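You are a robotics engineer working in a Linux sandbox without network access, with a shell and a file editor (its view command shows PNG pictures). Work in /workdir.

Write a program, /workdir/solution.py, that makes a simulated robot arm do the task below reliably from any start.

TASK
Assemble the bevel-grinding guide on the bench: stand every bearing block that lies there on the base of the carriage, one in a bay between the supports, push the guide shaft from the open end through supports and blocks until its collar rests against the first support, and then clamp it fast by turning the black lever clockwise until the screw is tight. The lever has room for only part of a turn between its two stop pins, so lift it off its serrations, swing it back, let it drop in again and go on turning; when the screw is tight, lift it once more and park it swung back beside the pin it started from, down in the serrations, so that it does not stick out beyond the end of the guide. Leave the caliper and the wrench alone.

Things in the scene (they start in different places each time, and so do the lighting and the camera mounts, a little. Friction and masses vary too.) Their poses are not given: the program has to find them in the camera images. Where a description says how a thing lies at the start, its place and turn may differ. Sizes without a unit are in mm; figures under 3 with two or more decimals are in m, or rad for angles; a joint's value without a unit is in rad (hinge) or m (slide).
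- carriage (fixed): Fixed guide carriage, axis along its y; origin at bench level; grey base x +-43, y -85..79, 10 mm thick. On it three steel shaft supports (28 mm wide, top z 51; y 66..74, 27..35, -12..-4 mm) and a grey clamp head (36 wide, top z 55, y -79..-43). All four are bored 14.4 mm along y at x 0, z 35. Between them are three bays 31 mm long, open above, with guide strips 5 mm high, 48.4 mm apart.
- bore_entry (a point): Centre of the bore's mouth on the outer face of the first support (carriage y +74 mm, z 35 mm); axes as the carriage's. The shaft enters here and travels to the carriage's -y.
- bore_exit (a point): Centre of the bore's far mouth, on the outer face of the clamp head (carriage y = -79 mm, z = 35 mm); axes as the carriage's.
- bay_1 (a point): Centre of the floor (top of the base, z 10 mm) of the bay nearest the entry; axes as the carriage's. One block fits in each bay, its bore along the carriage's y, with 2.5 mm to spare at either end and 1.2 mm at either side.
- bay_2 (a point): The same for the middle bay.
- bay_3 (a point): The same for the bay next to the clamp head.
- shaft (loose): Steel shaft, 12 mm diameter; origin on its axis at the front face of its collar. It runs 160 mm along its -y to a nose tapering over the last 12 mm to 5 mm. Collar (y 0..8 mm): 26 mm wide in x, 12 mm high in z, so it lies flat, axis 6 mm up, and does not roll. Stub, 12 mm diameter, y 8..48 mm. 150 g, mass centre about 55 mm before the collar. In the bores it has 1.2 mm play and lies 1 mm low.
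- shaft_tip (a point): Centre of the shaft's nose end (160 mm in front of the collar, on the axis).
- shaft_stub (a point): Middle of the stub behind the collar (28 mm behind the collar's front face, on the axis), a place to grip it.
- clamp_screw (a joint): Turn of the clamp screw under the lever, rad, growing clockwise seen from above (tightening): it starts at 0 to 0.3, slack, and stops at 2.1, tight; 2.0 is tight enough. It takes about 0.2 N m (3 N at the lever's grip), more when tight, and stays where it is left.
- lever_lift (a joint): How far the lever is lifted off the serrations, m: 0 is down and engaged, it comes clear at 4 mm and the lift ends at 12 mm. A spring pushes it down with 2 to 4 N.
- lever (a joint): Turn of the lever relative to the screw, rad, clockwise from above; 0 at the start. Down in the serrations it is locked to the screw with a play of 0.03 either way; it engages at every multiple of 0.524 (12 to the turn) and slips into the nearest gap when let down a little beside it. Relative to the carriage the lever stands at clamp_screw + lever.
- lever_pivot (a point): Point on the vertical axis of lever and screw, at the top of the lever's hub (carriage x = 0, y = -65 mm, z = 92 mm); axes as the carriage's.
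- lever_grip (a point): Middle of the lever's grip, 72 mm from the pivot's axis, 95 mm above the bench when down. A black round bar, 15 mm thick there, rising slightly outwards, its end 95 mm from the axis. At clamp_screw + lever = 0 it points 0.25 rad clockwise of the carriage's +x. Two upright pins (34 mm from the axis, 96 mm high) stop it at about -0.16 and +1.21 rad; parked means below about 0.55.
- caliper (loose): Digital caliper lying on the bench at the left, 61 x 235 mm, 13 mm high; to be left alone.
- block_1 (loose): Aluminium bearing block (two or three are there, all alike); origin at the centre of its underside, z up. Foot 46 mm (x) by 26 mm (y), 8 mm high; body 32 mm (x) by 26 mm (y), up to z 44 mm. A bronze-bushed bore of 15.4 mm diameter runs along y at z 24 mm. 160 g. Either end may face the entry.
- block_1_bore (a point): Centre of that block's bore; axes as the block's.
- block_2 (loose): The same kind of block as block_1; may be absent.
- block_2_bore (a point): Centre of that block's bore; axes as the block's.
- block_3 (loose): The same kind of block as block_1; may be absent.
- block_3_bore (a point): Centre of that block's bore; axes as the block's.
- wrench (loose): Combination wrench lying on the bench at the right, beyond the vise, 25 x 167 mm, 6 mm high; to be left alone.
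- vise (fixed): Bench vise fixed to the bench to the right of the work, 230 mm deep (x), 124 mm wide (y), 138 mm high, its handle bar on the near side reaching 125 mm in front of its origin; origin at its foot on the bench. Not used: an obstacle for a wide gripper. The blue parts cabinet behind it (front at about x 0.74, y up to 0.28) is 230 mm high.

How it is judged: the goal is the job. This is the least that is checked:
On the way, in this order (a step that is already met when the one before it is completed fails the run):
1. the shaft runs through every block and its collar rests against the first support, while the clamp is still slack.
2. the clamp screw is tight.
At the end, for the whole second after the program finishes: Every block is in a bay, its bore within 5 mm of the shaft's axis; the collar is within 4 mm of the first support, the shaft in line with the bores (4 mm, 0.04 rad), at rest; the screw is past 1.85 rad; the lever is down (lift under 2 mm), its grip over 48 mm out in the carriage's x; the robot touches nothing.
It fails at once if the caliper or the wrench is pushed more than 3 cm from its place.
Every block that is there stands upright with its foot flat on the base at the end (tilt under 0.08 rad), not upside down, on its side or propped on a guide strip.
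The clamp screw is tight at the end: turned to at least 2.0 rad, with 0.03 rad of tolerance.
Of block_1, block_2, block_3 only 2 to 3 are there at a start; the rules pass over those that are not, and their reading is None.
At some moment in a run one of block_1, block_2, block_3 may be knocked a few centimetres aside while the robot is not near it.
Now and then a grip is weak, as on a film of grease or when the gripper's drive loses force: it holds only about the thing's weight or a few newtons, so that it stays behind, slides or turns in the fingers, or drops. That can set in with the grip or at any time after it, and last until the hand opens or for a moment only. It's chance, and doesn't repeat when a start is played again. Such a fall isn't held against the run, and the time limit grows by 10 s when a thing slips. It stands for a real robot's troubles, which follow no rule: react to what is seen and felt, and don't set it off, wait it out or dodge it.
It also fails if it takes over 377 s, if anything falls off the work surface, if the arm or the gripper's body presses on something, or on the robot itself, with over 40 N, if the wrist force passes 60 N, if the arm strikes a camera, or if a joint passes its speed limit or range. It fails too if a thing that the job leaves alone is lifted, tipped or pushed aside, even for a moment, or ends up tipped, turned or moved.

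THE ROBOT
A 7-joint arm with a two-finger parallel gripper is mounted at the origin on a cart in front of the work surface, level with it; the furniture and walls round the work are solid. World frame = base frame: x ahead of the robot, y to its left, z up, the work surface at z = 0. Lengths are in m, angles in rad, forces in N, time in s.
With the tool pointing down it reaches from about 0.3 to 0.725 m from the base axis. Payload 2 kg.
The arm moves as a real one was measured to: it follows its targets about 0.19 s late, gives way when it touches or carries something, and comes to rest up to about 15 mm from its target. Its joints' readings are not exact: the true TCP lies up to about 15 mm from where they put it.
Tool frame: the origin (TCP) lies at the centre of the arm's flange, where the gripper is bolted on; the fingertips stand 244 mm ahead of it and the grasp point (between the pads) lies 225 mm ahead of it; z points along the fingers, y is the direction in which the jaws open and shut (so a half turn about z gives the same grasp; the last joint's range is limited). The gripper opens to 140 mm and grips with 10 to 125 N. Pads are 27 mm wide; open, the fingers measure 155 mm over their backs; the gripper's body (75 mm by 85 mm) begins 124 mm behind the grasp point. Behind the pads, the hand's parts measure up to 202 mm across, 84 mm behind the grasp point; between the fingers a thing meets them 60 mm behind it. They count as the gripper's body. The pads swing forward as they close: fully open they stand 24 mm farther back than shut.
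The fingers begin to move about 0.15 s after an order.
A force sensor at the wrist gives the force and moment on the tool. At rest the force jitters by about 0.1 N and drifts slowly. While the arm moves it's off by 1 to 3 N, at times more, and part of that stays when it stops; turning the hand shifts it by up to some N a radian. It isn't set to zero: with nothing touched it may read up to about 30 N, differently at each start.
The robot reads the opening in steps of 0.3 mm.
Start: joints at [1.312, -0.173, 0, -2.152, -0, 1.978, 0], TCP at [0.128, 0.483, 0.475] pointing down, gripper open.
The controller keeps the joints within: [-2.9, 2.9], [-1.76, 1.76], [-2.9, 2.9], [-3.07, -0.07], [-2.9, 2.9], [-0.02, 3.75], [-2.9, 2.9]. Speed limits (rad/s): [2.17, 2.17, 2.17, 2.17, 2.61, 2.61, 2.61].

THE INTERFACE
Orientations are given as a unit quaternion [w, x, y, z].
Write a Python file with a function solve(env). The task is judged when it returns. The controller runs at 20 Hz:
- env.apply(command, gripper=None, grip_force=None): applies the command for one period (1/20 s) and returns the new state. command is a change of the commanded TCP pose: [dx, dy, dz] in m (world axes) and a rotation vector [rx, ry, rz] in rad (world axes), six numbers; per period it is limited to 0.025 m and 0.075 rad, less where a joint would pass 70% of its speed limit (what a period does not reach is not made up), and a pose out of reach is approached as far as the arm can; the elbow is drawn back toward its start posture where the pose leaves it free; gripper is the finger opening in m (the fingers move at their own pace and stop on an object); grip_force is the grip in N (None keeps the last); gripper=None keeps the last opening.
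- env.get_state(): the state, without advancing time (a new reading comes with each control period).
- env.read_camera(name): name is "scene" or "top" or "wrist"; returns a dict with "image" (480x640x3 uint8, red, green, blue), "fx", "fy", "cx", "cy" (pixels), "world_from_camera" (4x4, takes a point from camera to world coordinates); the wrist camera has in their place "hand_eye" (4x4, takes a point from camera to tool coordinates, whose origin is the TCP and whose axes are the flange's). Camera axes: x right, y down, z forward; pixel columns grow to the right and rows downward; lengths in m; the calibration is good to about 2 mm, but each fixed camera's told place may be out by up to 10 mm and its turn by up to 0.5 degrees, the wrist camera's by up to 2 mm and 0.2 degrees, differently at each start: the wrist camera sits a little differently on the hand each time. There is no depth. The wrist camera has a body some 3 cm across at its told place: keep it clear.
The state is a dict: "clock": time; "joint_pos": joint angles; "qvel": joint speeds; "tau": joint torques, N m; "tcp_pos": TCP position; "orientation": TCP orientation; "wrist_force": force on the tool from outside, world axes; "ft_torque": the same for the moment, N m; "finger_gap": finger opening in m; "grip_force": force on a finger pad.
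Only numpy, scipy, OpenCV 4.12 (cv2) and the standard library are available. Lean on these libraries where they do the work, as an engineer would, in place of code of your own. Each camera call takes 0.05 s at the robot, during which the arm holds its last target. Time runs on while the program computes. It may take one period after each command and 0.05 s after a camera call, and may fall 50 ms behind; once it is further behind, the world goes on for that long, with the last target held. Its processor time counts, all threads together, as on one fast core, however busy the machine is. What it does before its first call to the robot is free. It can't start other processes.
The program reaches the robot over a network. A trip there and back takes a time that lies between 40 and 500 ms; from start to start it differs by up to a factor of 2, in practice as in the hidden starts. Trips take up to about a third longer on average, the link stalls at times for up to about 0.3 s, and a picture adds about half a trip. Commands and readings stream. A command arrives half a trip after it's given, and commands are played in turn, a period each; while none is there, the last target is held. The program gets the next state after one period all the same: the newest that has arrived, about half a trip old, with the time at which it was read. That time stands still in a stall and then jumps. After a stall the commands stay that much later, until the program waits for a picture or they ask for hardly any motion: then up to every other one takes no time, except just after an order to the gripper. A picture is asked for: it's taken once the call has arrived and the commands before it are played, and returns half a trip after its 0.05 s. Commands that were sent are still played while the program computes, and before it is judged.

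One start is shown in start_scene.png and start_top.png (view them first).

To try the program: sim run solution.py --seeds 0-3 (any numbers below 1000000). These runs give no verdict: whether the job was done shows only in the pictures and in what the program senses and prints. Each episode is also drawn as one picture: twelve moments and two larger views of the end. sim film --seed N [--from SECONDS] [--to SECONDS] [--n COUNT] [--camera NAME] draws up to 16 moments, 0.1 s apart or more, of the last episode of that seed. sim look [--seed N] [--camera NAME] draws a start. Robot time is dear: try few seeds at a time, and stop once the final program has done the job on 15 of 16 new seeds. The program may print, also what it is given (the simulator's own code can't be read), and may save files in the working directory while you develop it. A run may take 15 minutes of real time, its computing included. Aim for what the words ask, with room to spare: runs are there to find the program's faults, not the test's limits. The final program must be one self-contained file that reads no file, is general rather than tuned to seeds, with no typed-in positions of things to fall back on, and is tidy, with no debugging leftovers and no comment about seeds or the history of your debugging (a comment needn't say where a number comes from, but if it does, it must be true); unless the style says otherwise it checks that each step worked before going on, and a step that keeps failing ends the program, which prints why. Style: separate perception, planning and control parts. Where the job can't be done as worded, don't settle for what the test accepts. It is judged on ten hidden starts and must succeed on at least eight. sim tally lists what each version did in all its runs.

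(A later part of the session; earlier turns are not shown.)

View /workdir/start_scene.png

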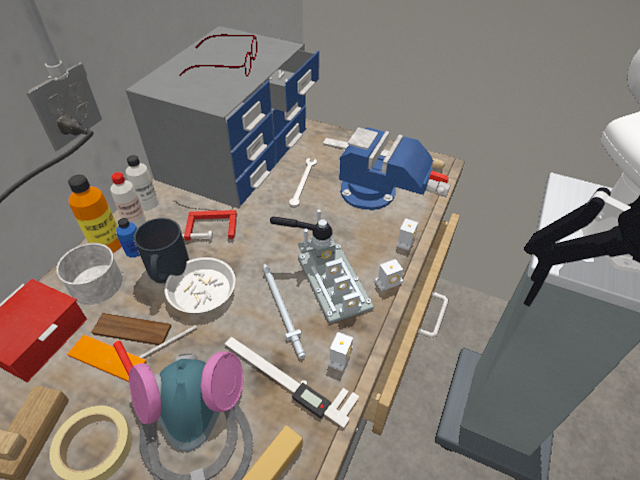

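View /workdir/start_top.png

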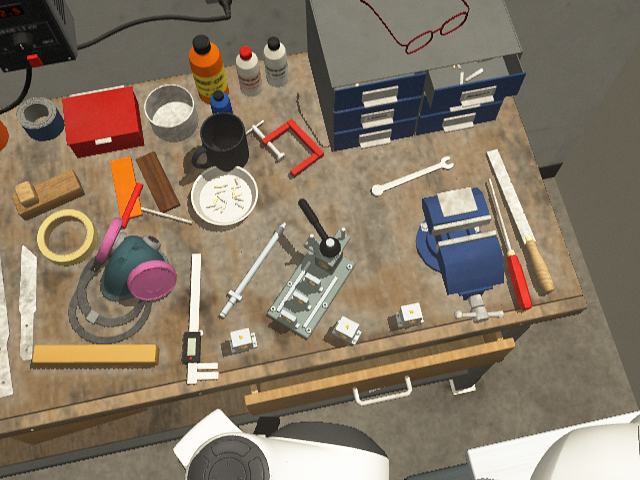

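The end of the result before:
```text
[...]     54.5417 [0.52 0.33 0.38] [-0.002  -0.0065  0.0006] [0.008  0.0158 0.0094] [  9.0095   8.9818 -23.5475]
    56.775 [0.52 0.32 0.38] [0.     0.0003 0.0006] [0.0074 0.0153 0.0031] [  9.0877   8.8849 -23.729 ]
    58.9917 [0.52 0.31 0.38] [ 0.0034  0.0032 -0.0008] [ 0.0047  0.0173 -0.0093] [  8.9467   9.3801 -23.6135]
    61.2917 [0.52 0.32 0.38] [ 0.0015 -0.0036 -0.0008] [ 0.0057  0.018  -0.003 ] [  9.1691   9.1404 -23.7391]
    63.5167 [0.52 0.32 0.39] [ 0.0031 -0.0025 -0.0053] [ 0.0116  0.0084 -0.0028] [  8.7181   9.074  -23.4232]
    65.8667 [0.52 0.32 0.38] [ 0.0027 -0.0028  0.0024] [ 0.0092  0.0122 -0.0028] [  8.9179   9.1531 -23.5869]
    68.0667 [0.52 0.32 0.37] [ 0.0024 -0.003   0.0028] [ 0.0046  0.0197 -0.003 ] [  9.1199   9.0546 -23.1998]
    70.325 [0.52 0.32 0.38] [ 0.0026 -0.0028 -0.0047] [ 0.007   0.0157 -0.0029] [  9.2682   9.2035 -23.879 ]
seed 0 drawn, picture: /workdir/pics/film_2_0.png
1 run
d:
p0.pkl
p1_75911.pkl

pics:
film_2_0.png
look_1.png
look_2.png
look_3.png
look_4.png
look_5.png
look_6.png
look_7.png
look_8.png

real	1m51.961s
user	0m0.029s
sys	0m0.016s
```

```bash
cd /workdir; cat > v.py <<'E'
import cv2,numpy as np
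def mont(I,n,f='m.png'):
    I=list(I)
    while len(I)%n:I.append(I[0]*0)
    cv2.imwrite(f,np.vstack([np.hstack(I[i:i+n]) for i in range(0,len(I),n)])[...,::-1])
E
python3 -c "
import pickle,v
log,pics=pickle.load(open('d/p1_75911.pkl','rb'))
v.mont([p['image'] for p in pics[2:14]],3)
"
```

View /workdir/m.png

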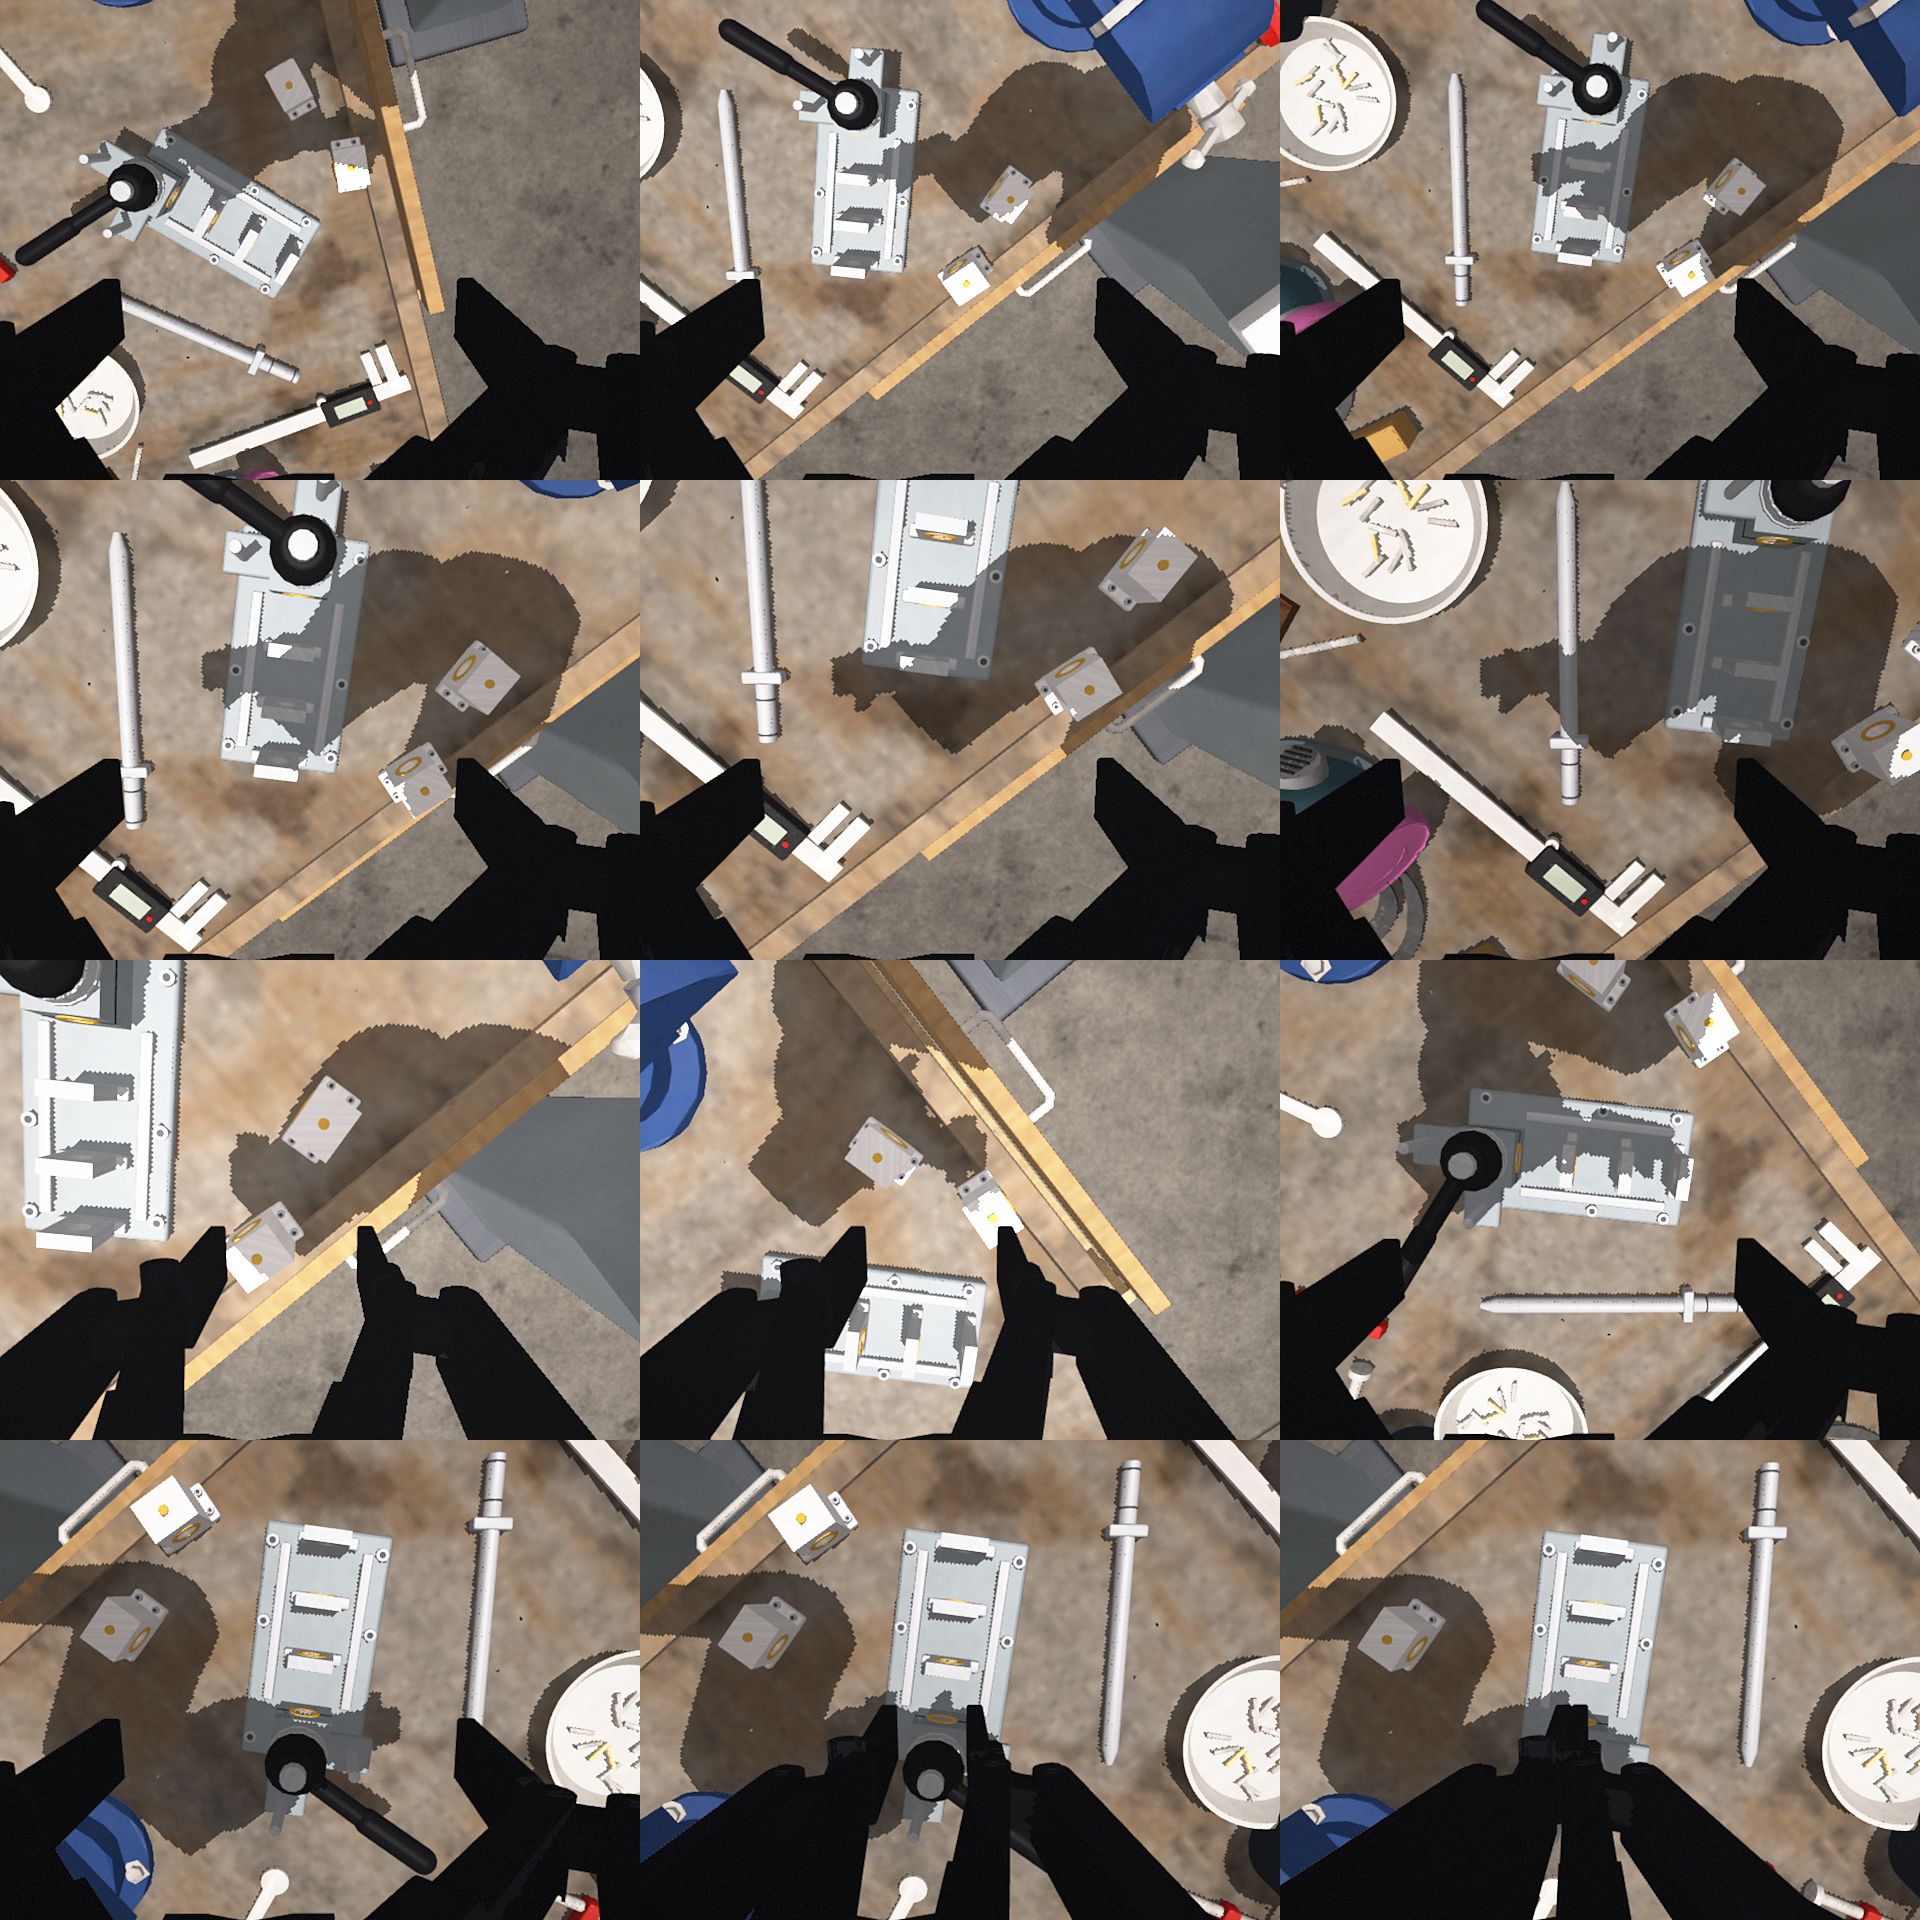

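```bash
cd /workdir; cat >> v.py <<'E'
def plot(t,series,f='p.png',W=1800,H=260):
    out=[]
    cols=[(0,0,220),(0,150,0),(220,0,0),(0,150,200),(150,0,150),(100,100,0),(0,0,0)]
    t=np.array(t)
    for name,Y in series:
        Y=np.array(Y).reshape(len(t),-1);im=np.full((H,W,3),255,'u1');lo,hi=Y.min(),Y.max()+1e-9
        for v in np.linspace(lo,hi,5):
            r=int((hi-v)/(hi-lo)*(H-30)+15);cv2.line(im,(0,r),(W,r),(225,)*3);cv2.putText(im,'%.3g'%v,(0,r),0,.45,(0,0,0))
        for v in np.linspace(t[0],t[-1],16):
            c=int((v-t[0])/(t[-1]-t[0])*(W-60)+55);cv2.line(im,(c,0),(c,H),(225,)*3);cv2.putText(im,'%.1f'%v,(c,H-2),0,.45,(0,0,0))
        for k in range(Y.shape[1]):
            cv2.polylines(im,[np.c_[(t-t[0])/(t[-1]-t[0])*(W-60)+55,(hi-Y[:,k])/(hi-lo)*(H-30)+15].astype('i')],False,cols[k%7],1,cv2.LINE_AA)
        cv2.putText(im,name,(70,15),0,.6,(0,0,0),2);out.append(im)
    cv2.imwrite(f,np.vstack(out))
E
python3 -c "
import pickle,v,cv2,numpy as np
from scipy.spatial.transform import Rotation as Rot
log,pics=pickle.load(open('d/p1_75911.pkl','rb'))
z=lambda k,x,y:cv2.resize(pics[k]['image'][y:y+300,x:x+300],None,fx=3,fy=3,interpolation=cv2.INTER_CUBIC)
v.mont([z(11,110,20),z(5,200,10),z(8,0,10),z(7,340,0)],2)
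t=np.arange(len(log))*.05
P=np.array([l[0] for l in log]);M=np.array([l[2]['tcp_pos'] for l in log])
Rc=Rot.from_quat([l[1] for l in log]);Rm=Rot.from_quat([l[2]['orientation'] for l in log],scalar_first=True)
G=M+Rm.apply([0,0,.225]);Gc=P+Rc.apply([0,0,.225])
k=slice(640,None)
v.plot(t[k],[(n,1e3*np.c_[Gc[k,i]-Gc[700,i],G[k,i]-Gc[700,i],M[k,i]-P[700,i]]) for i,n in enumerate('xyz')]+[('rot',(Rm*Rc.inv()).as_rotvec()[k]),('q',np.array([l[2]['joint_pos']-log[700][2]['joint_pos'] for l in log])[k]),('F',np.array([l[2]['wrist_force']-log[700][2]['wrist_force'] for l in log])[k])])
"
```

View /workdir/m.png

View /workdir/p.png

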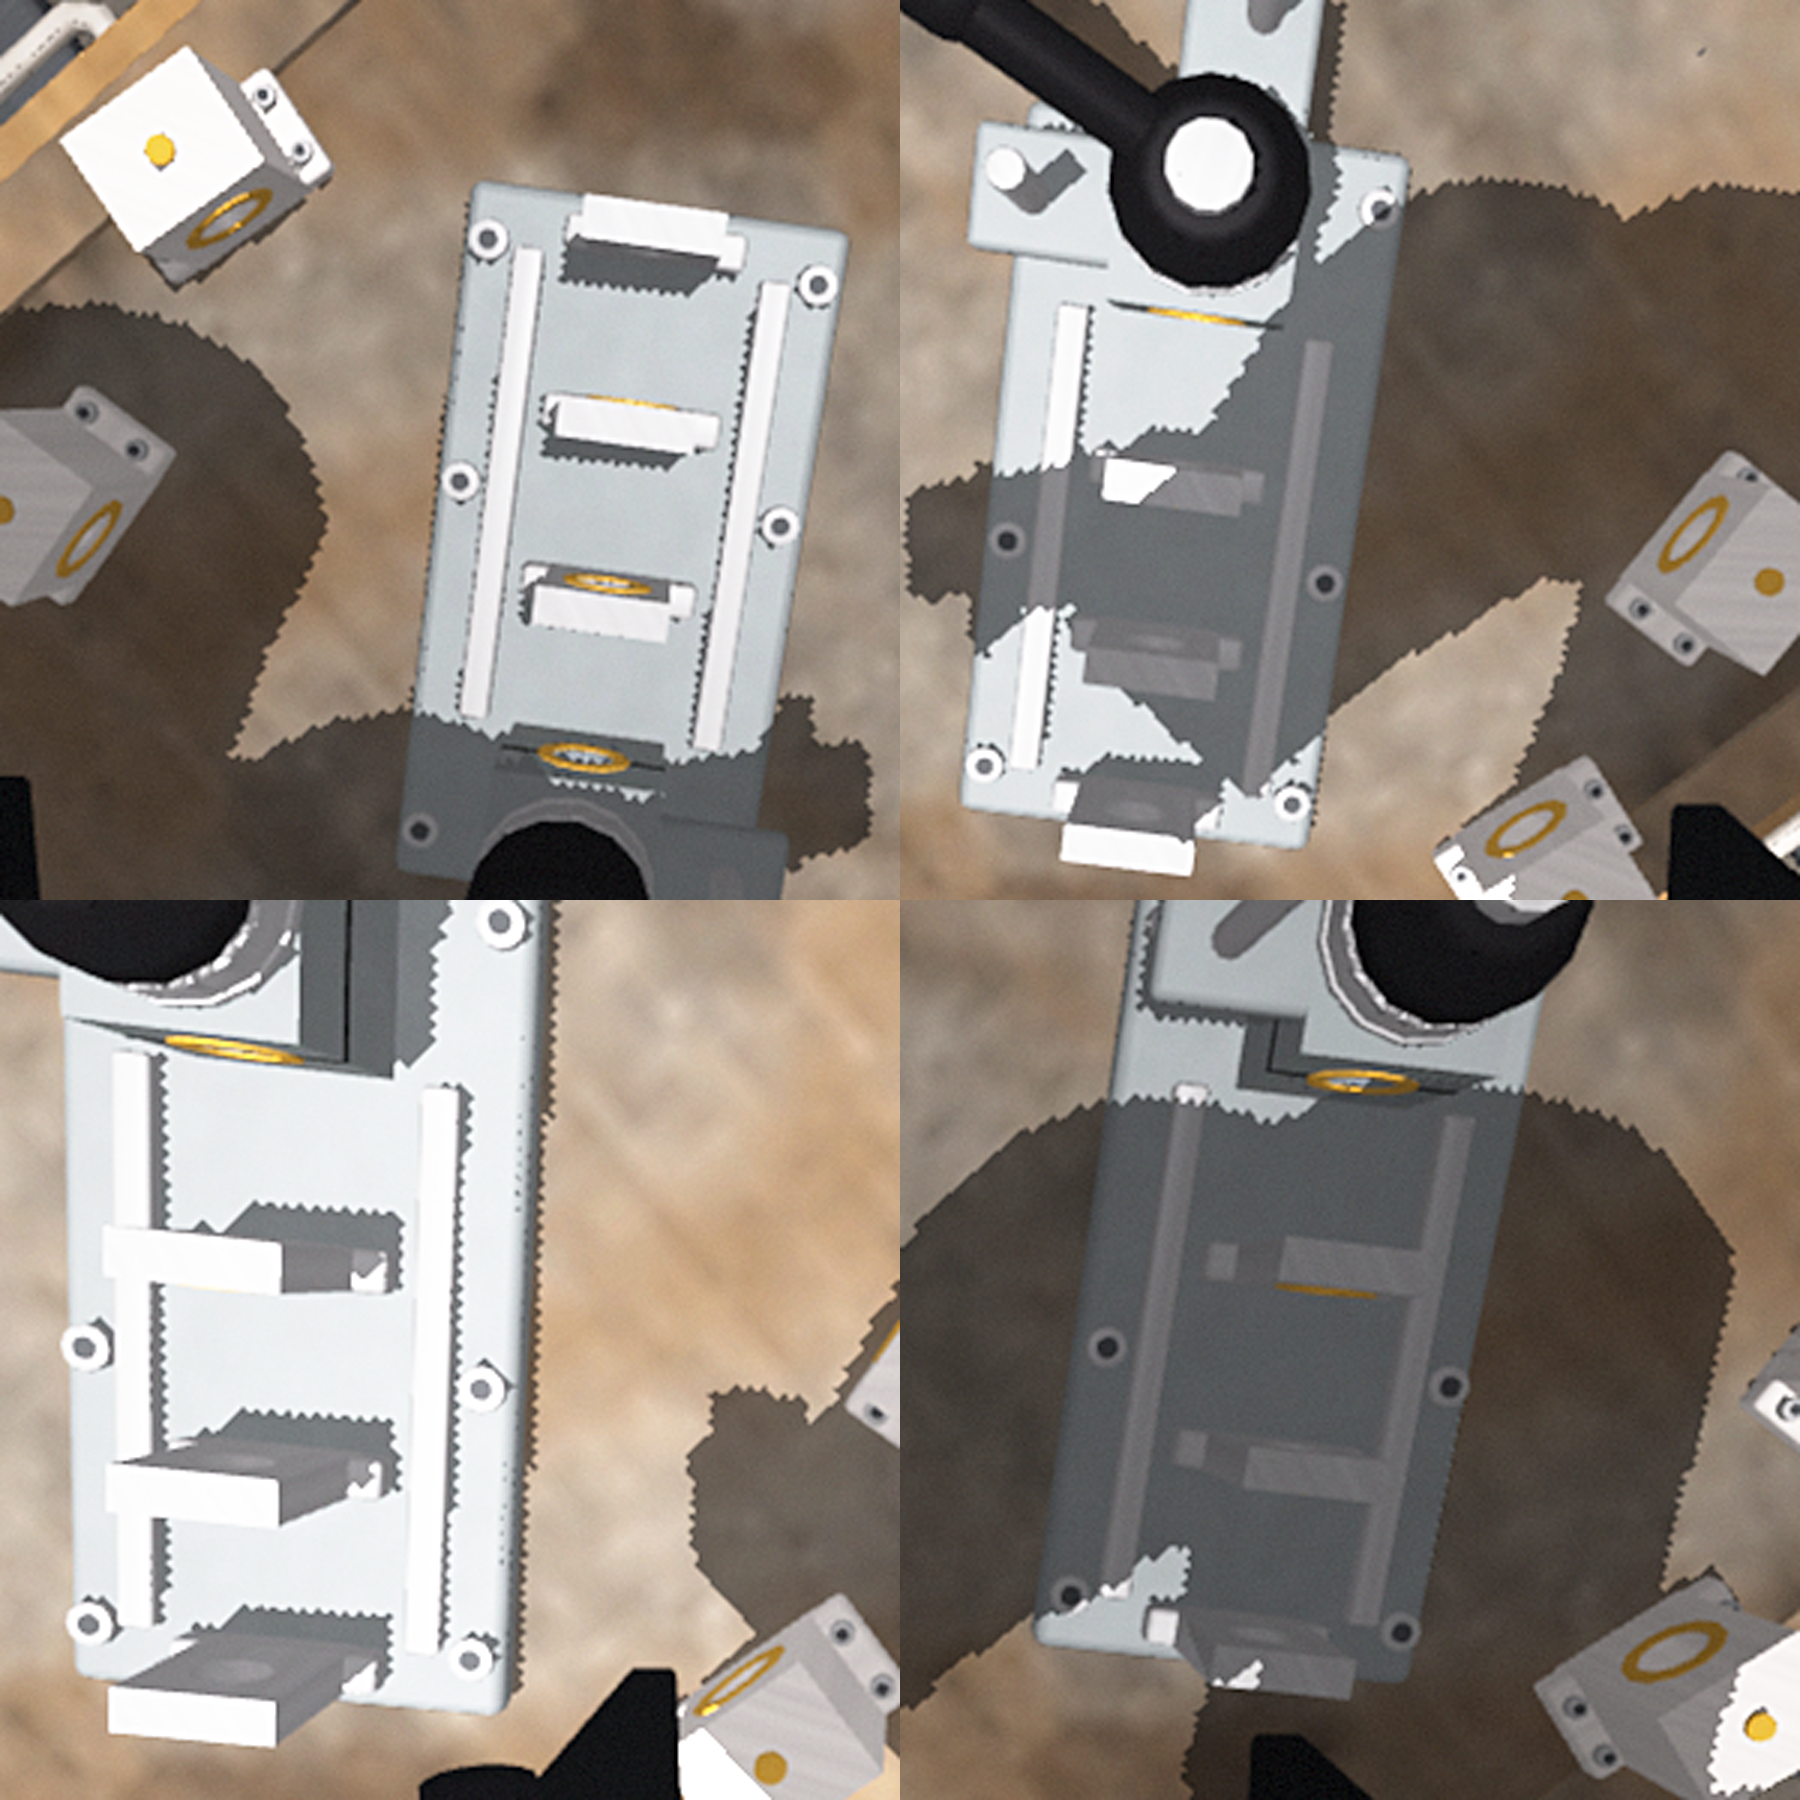

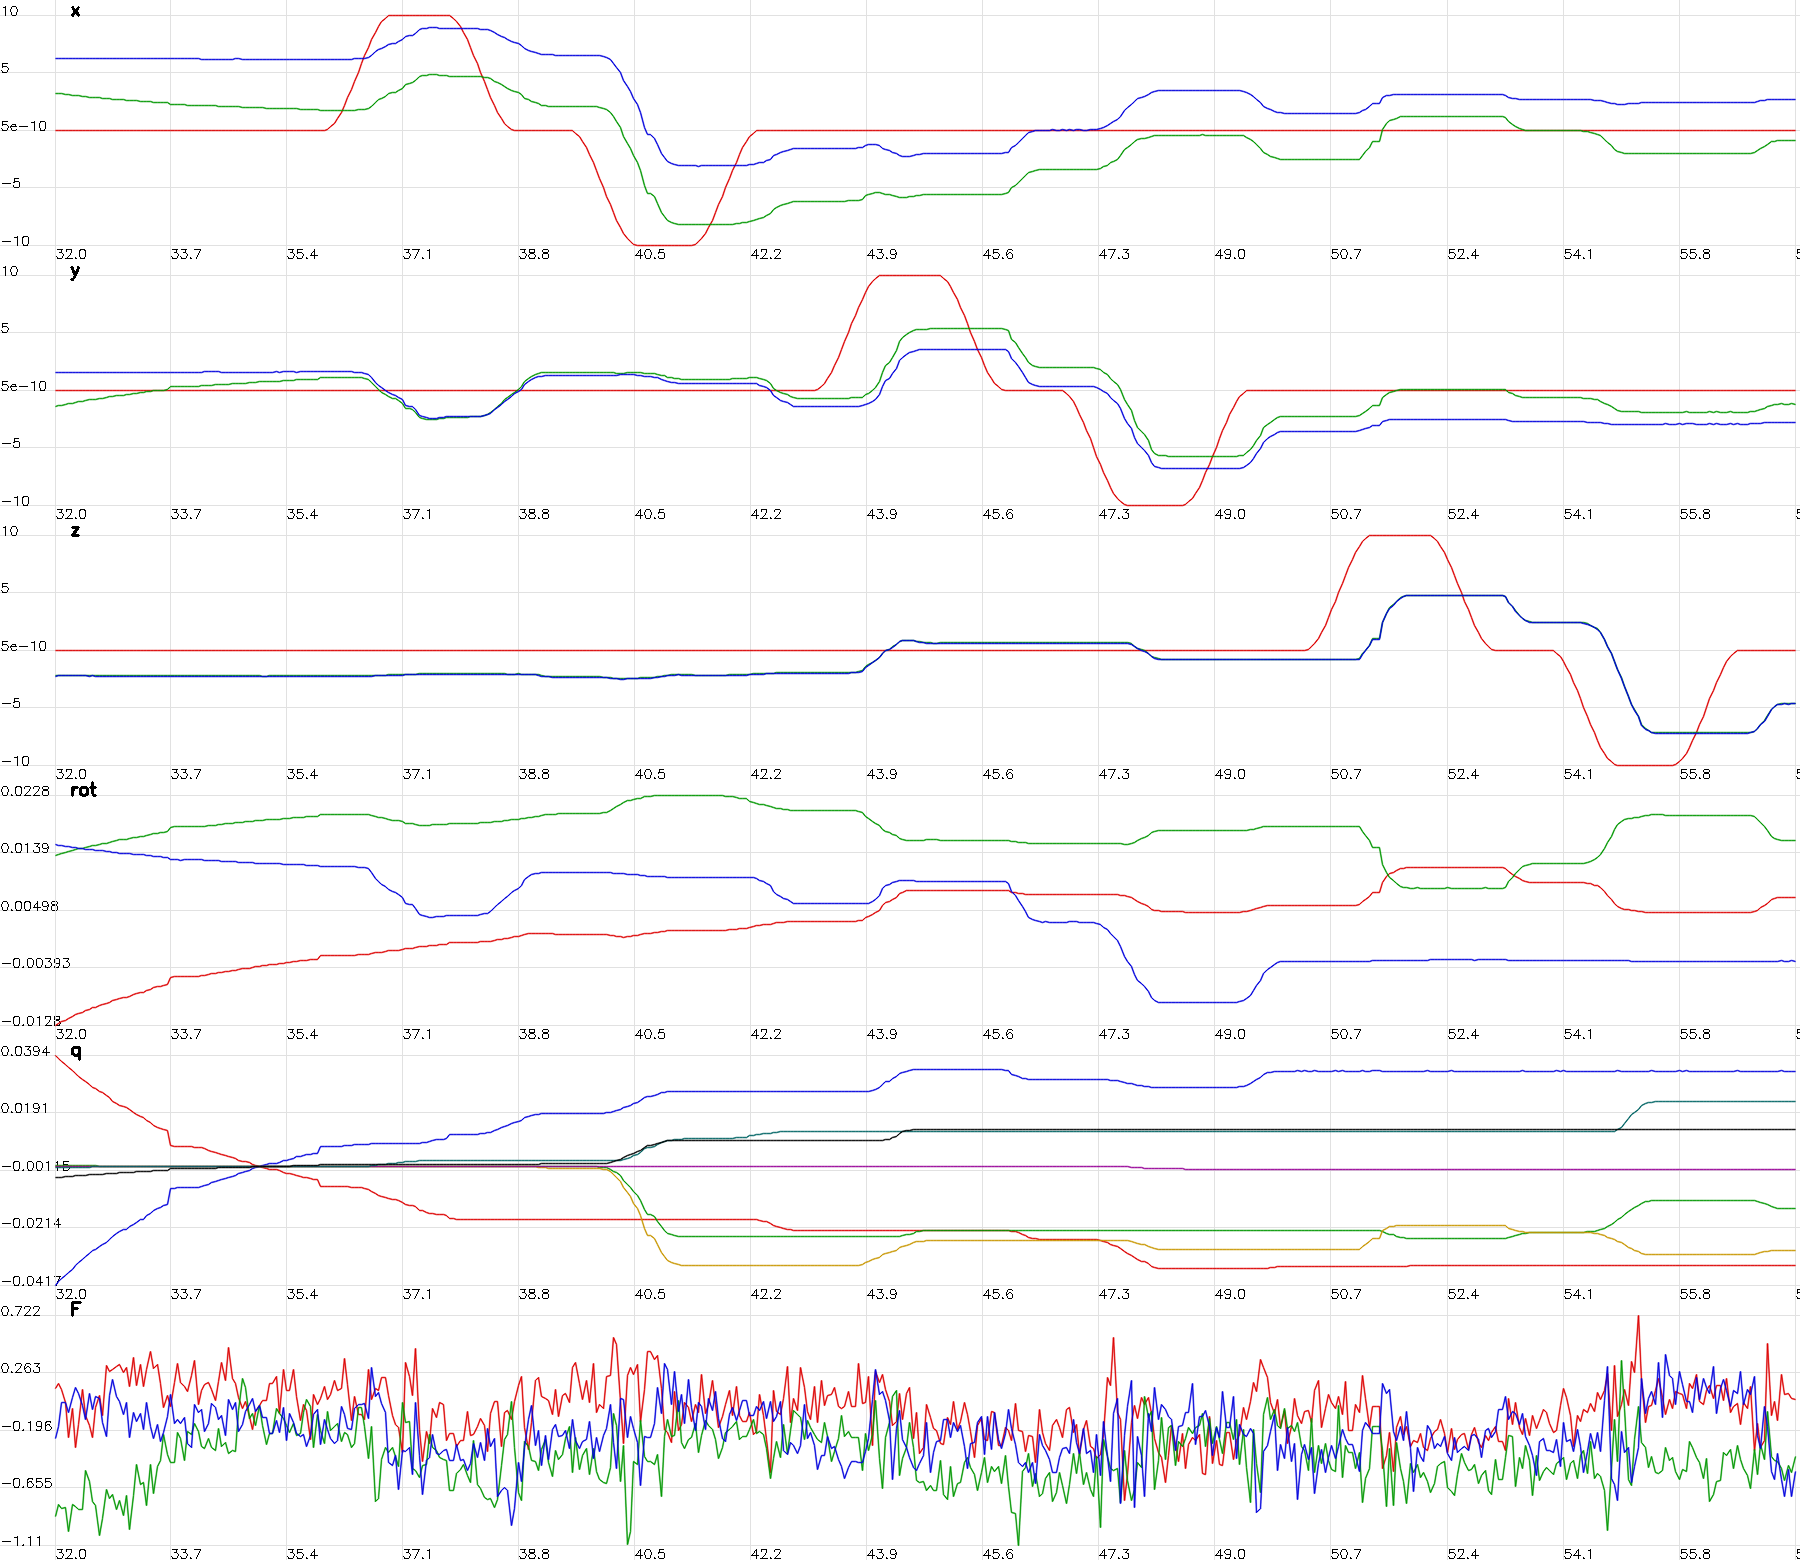

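```bash
cd /workdir; cat > kin.py <<'E'
import numpy as np
from scipy.spatial.transform import Rotation as Rot
DH=[(0,.333,0),(0,0,-np.pi/2),(0,.316,np.pi/2),(.0825,0,np.pi/2),(-.0825,.384,-np.pi/2),(0,0,np.pi/2),(.088,0.107,np.pi/2)]
def fk(q,all=False):
    T=np.eye(4);Ts=[]
    for (a,d,al),t in zip(DH,q):
        ca,sa,ct,st=np.cos(al),np.sin(al),np.cos(t),np.sin(t)
        T=T@np.array([[ct,-st,0,a],[st*ca,ct*ca,-sa,-d*sa],[st*sa,ct*sa,ca,d*ca],[0,0,0,1]]);Ts.append(T)
    Ts=np.array(Ts)
    if all:return Ts
    z=Ts[:,:3,2];J=np.r_[np.cross(z,T[:3,3]-Ts[:,:3,3]).T,z.T]
    return T,J
E
python3 -c "
import pickle,v,cv2,numpy as np
from kin import *
np.set_printoptions(precision=4,suppress=True)
log,pics=pickle.load(open('d/p1_75911.pkl','rb'))
for i in (0,200,500,900):
    s=log[i][2];T,J=fk(s['joint_pos']);print(T[:3,3]-s['tcp_pos'],(Rot.from_matrix(T[:3,:3]).inv()*Rot.from_quat(s['orientation'],scalar_first=True)).as_rotvec(),s['joint_pos'])
t=np.arange(len(log))*.05
tau=np.array([l[2]['tau'] for l in log]);q=np.array([l[2]['joint_pos'] for l in log])
k=slice(640,None)
v.plot(t[k],[('j%d'%(i+1),np.c_[tau[k,i]-tau[700,i],30*(q[k,i]-q[700,i])]) for i in range(7)],H=220)
print(np.diff([l[2]['clock'] for l in log])[:200])
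"
```

View /workdir/p.png

```text
[ 0.  0. -0.] [ 0.  0. -0.] [ 1.312  -0.1742 -0.0004 -2.151   0.      1.9786  0.    ]
[ 0.  0. -0.] [-0.  0.  0.] [ 0.6928  0.1088 -0.0296 -1.8138 -0.012   1.9416 -1.7929]
[ 0.  0. -0.] [0. 0. 0.] [ 0.6359 -0.0679  0.0039 -2.3093 -0.0121  2.2557 -0.2436]
[-0.  0. -0.] [ 0. -0. -0.] [ 0.5564  0.2357  0.0006 -1.8911  0.0175  2.1175  1.2365]
[0.0333 0.05   0.075  0.05   0.05   0.05   0.025  0.0333 0.05   0.0334
 0.05   0.1166 0.0334 0.05   0.0583 0.05   0.05   0.025  0.05   0.0333
 0.05   0.075  0.05   0.025  0.05   0.05   0.0917 0.025  0.0333 0.05
 0.0417 0.05   0.0833 0.05   0.0667 0.0583 0.05   0.0334 0.0083 0.05
 0.0833 0.05   0.0667 0.05   0.0333 0.05   0.0667 0.05   0.0167 0.0333
 0.05   0.1    0.025  0.0333 0.05   0.0667 0.05   0.0583 0.05   0.05
 0.05   0.0167 0.0333 0.05   0.1084 0.0166 0.0417 0.05   0.0833 0.0334
 0.0083 0.05   0.1167 0.0583 0.05   0.0333 0.0167 0.05   0.1    0.05
 0.05   0.05   0.0167 0.55   0.05   0.0416 0.05   0.0584 0.05   0.0166
 0.0417 0.05   0.1    0.05   0.05   0.0333 0.05   0.075  0.05   0.0417
 0.05   0.0417 0.05   0.05   0.05   0.05   0.0583 0.05   0.0083 0.05
 0.0917 0.05   0.05   0.05   0.0417 0.05   0.0583 0.05   0.0583 0.05
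 0.0417 0.05   0.0333 0.0084 0.05   0.0916 0.05   0.0667 0.05   0.05
 0.05   0.0417 0.05   0.0333 0.05   0.05   0.05   0.0417 0.025  0.05
 0.0916 0.075  0.05   0.0334 0.05   0.0583 0.05   0.525  0.0417 0.0416
 0.05   0.05   0.05   0.0417 0.075  0.0583 0.05   0.025  0.05   0.0334
 0.0416 0.05   0.0917 0.0333 0.05   0.05   0.05   0.05   0.0584 0.05
 0.05   0.05   0.0666 0.05   0.05   0.05   0.0167 0.05   0.0667 0.05
 0.05   0.05   0.0583 0.05   0.05   0.05   0.05   0.05   0.0417 0.05
 0.05   0.0416 0.05   0.0667 0.05   0.05   0.05   0.0417 0.05   0.0166]
```

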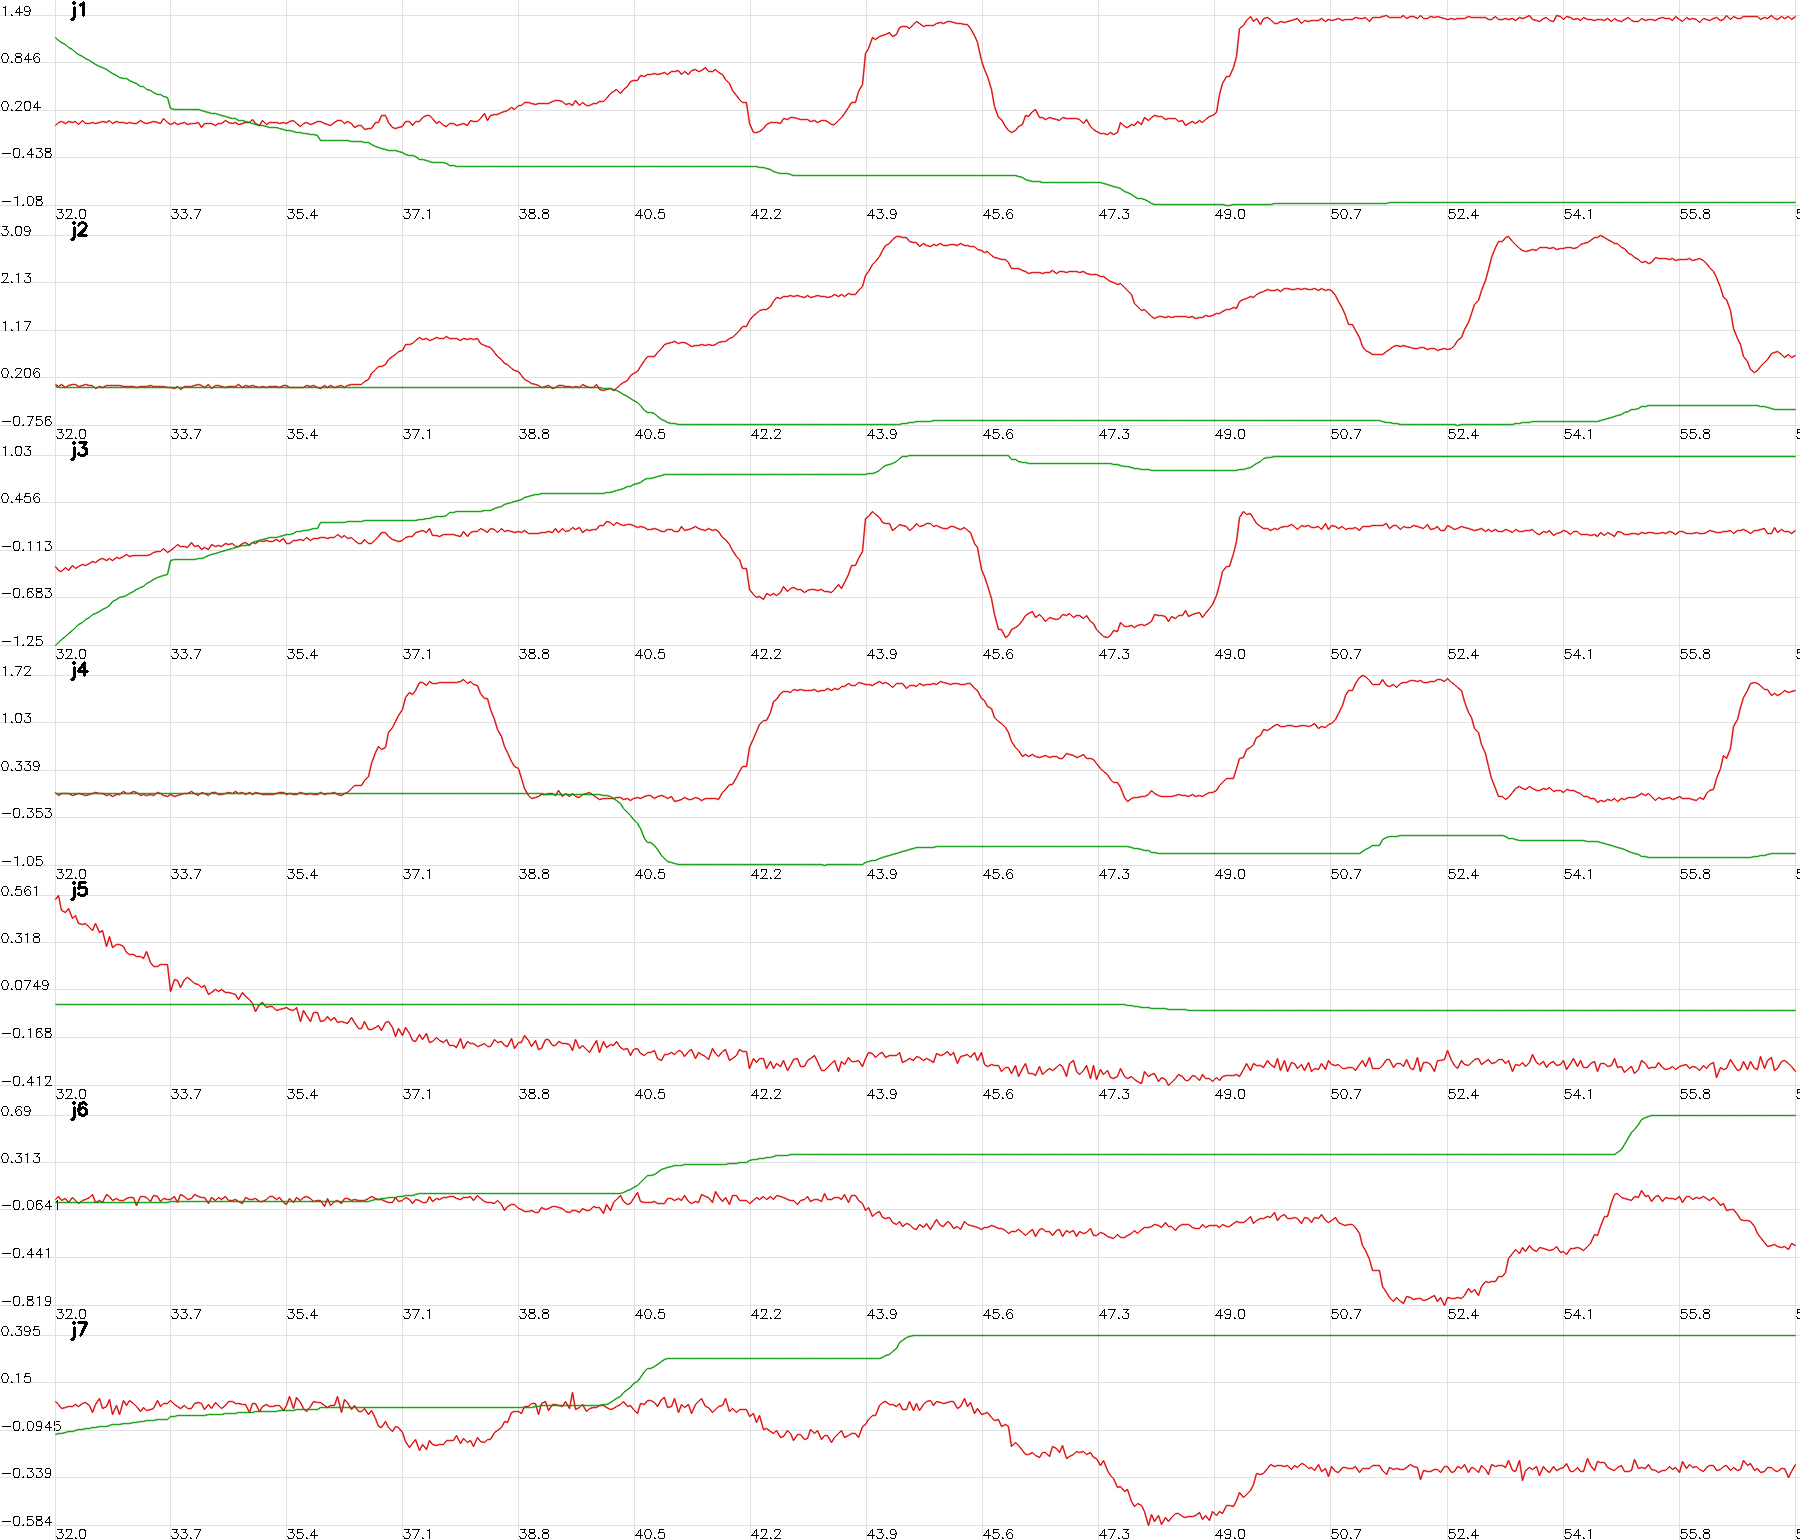

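```bash
cd /workdir; cat > ident.py <<'E'
import pickle,v,numpy as np
from kin import *
np.set_printoptions(precision=3,suppress=True,linewidth=150)
log,pics=pickle.load(open('d/p1_75911.pkl','rb'))
q=np.array([l[2]['joint_pos'] for l in log]);qv=np.array([l[2]['qvel'] for l in log]);tau=np.array([l[2]['tau'] for l in log])
q0=np.array([1.312,-0.1742,0,-2.151,0,1.9786,0])
def ik(k):
    qd=q[0].copy();out=[]
    for p,R,s in log:
        T,J=fk(qd);qd=qd+k*(np.eye(7)-np.linalg.pinv(J)@J)@(q0-qd)
        for it in range(3):
            T,J=fk(qd);e=np.r_[p-T[:3,3],(Rot.from_quat(R)*Rot.from_matrix(T[:3,:3]).inv()).as_rotvec()];qd=qd+np.linalg.pinv(J)@e
        out.append(qd)
    return np.array(out)
def grav(qq):
    Ts=fk(qq,True);A=np.zeros((7,28));g=np.array([0,0,9.81])
    for l in range(7):
        for j in range(l+1):
            z=Ts[j,:3,2];A[j,4*l]=z@np.cross(Ts[l,:3,3]-Ts[j,:3,3],g)
            for a in range(3):A[j,4*l+1+a]=z@np.cross(Ts[l,:3,a],g)
    return A
P=np.array([np.r_[l[0],l[1]] for l in log])
idx=[i for i in range(20,len(log)) if np.abs(P[i]-P[i-13]).max()<1e-9]
G={i:grav(q[i]) for i in idx}
for k in (.015,.02,.025,.03,.04):
    qd=ik(k);A=[];b=[]
    for i in idx:
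        T,J=fk(q[i]);e=qd[i-6]-q[i];x=J@e;xv=J@qv[i]
        A.append(np.c_[J[:3].T@x[:3],J[3:].T@x[3:],np.diag(e),-np.diag(qv[i]),-J[:3].T@xv[:3],-J[3:].T@xv[3:],G[i]]);b.append(tau[i])
    A=np.vstack(A);b=np.hstack(b);w=np.linalg.lstsq(A,b,rcond=1e-9)[0]
    print(k,np.std(A@w-b),w[:18])
    if k==.025:
        fr=np.array([tau[i]-grav(q[i])@w[18:] for i in range(len(log))])
        for j in range(7):
            m=np.abs(qv[:,j])>.01
            print(j,np.linalg.lstsq(np.c_[np.sign(qv[m,j]),qv[m,j],np.ones(m.sum())],fr[m,j],rcond=None)[0])
        t=np.arange(len(log))*.05;kk=slice(0,500)
        v.plot(t[kk],[('j%d'%(j+1),np.c_[qd[kk,j],q[kk,j]]) for j in range(7)],H=200)
E
python3 ident.py
```

```text
0.015 0.30018624109627146 [108.696   8.1     0.231  26.546  -2.354  47.498  -0.919   4.33   -1.944 -10.565   9.19   -9.224   4.623   8.351   0.108  -7.078  37.566  -0.028]
0.02 0.3027981099394873 [106.846   7.632   0.215  26.154  -2.258  47.499  -0.977   4.525  -1.994 -10.389   9.424  -9.739   4.419   8.698   0.157  -7.075  40.45   -0.464]
0.025 0.3041804055355223 [105.868   7.289   0.202  25.898  -2.186  47.522  -1.036   4.621  -2.04  -10.266   9.456 -10.113   4.369   8.922   0.089  -7.149  41.667  -0.719]
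0 [0.732 0.121 0.551]
1 [ 1.042 -1.012  0.26 ]
2 [0.641 0.653 0.473]
3 [ 1.101  0.137 -0.137]
4 [ 0.547 -3.456 -0.269]
5 [0.246 1.831 0.112]
6 [0.346 0.053 0.003]
0.03 0.3050393873287735 [105.582   7.059   0.191  25.704  -2.128  47.564  -1.088   4.615  -2.078 -10.178   9.385 -10.385   4.378   9.061  -0.029  -7.242  42.02   -0.849]
0.04 0.30607744349853555 [106.162   6.802   0.171  25.392  -2.041  47.661  -1.166   4.459  -2.137 -10.066   9.163 -10.746   4.423   9.198  -0.305  -7.416  41.717  -0.917]
```

```bash
cd /workdir; sed -i 's/@(q0-qd)/@((q0-qd)*np.eye(7)[2])/; s/for k in (.015,.02,.025,.03,.04)/for k in (.03,.04,.045,.05,.055,.06,.1)/; s/k==.025/k==.05/' ident.py; python3 ident.py
```

```text
0.03 0.15086884008955556 [395.632  18.468  19.546  28.329  40.687  25.332  56.793  25.361   6.363 -13.39    6.901 -13.941   3.698  -0.424   0.658   4.287  21.2     1.083]
0.04 0.058552338773651055 [405.005  16.157  33.179  29.63   44.358  24.585  36.526  25.712   7.035  10.356   9.45   13.34    5.981  -4.358  -1.606   2.556  -4.077   1.938]
0.045 0.0711673934358244 [413.663  15.578  25.835  29.258  35.269  24.392  33.456  25.708   7.12   12.289   9.763  16.139   5.801  -4.67   -1.626   2.504  -4.732   1.803]
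0.05 0.08194354860488341 [417.725  15.139  21.611  29.155  30.175  24.269  30.865  25.718   7.166  13.286   9.968  17.959   5.63   -4.597  -1.626   2.534  -4.873   1.649]
0 [0.732 0.121 0.551]
1 [ 1.083  0.152 -0.516]
2 [0.611 0.477 0.41 ]
3 [0.81  0.048 0.084]
4 [0.776 0.733 0.054]
5 [ 0.847 -0.128 -0.103]
6 [0.344 0.057 0.003]
0.055 0.09066984432397138 [419.685  14.759  18.932  29.167  26.97   24.18   28.818  25.733   7.212  13.924  10.121  19.335   5.484  -4.336  -1.618   2.594  -4.886   1.493]
0.06 0.09810441416775088 [420.625  14.427  17.065  29.225  24.726  24.11   27.247  25.749   7.257  14.322  10.237  20.364   5.352  -3.984  -1.6     2.672  -4.766   1.34 ]
0.1 0.13668028341007485 [422.044  13.187  10.563  29.659  15.55   23.865  22.689  25.815   7.364  12.653  10.353  18.613   4.19   -1.121  -1.259   3.493   0.722   0.407]
```

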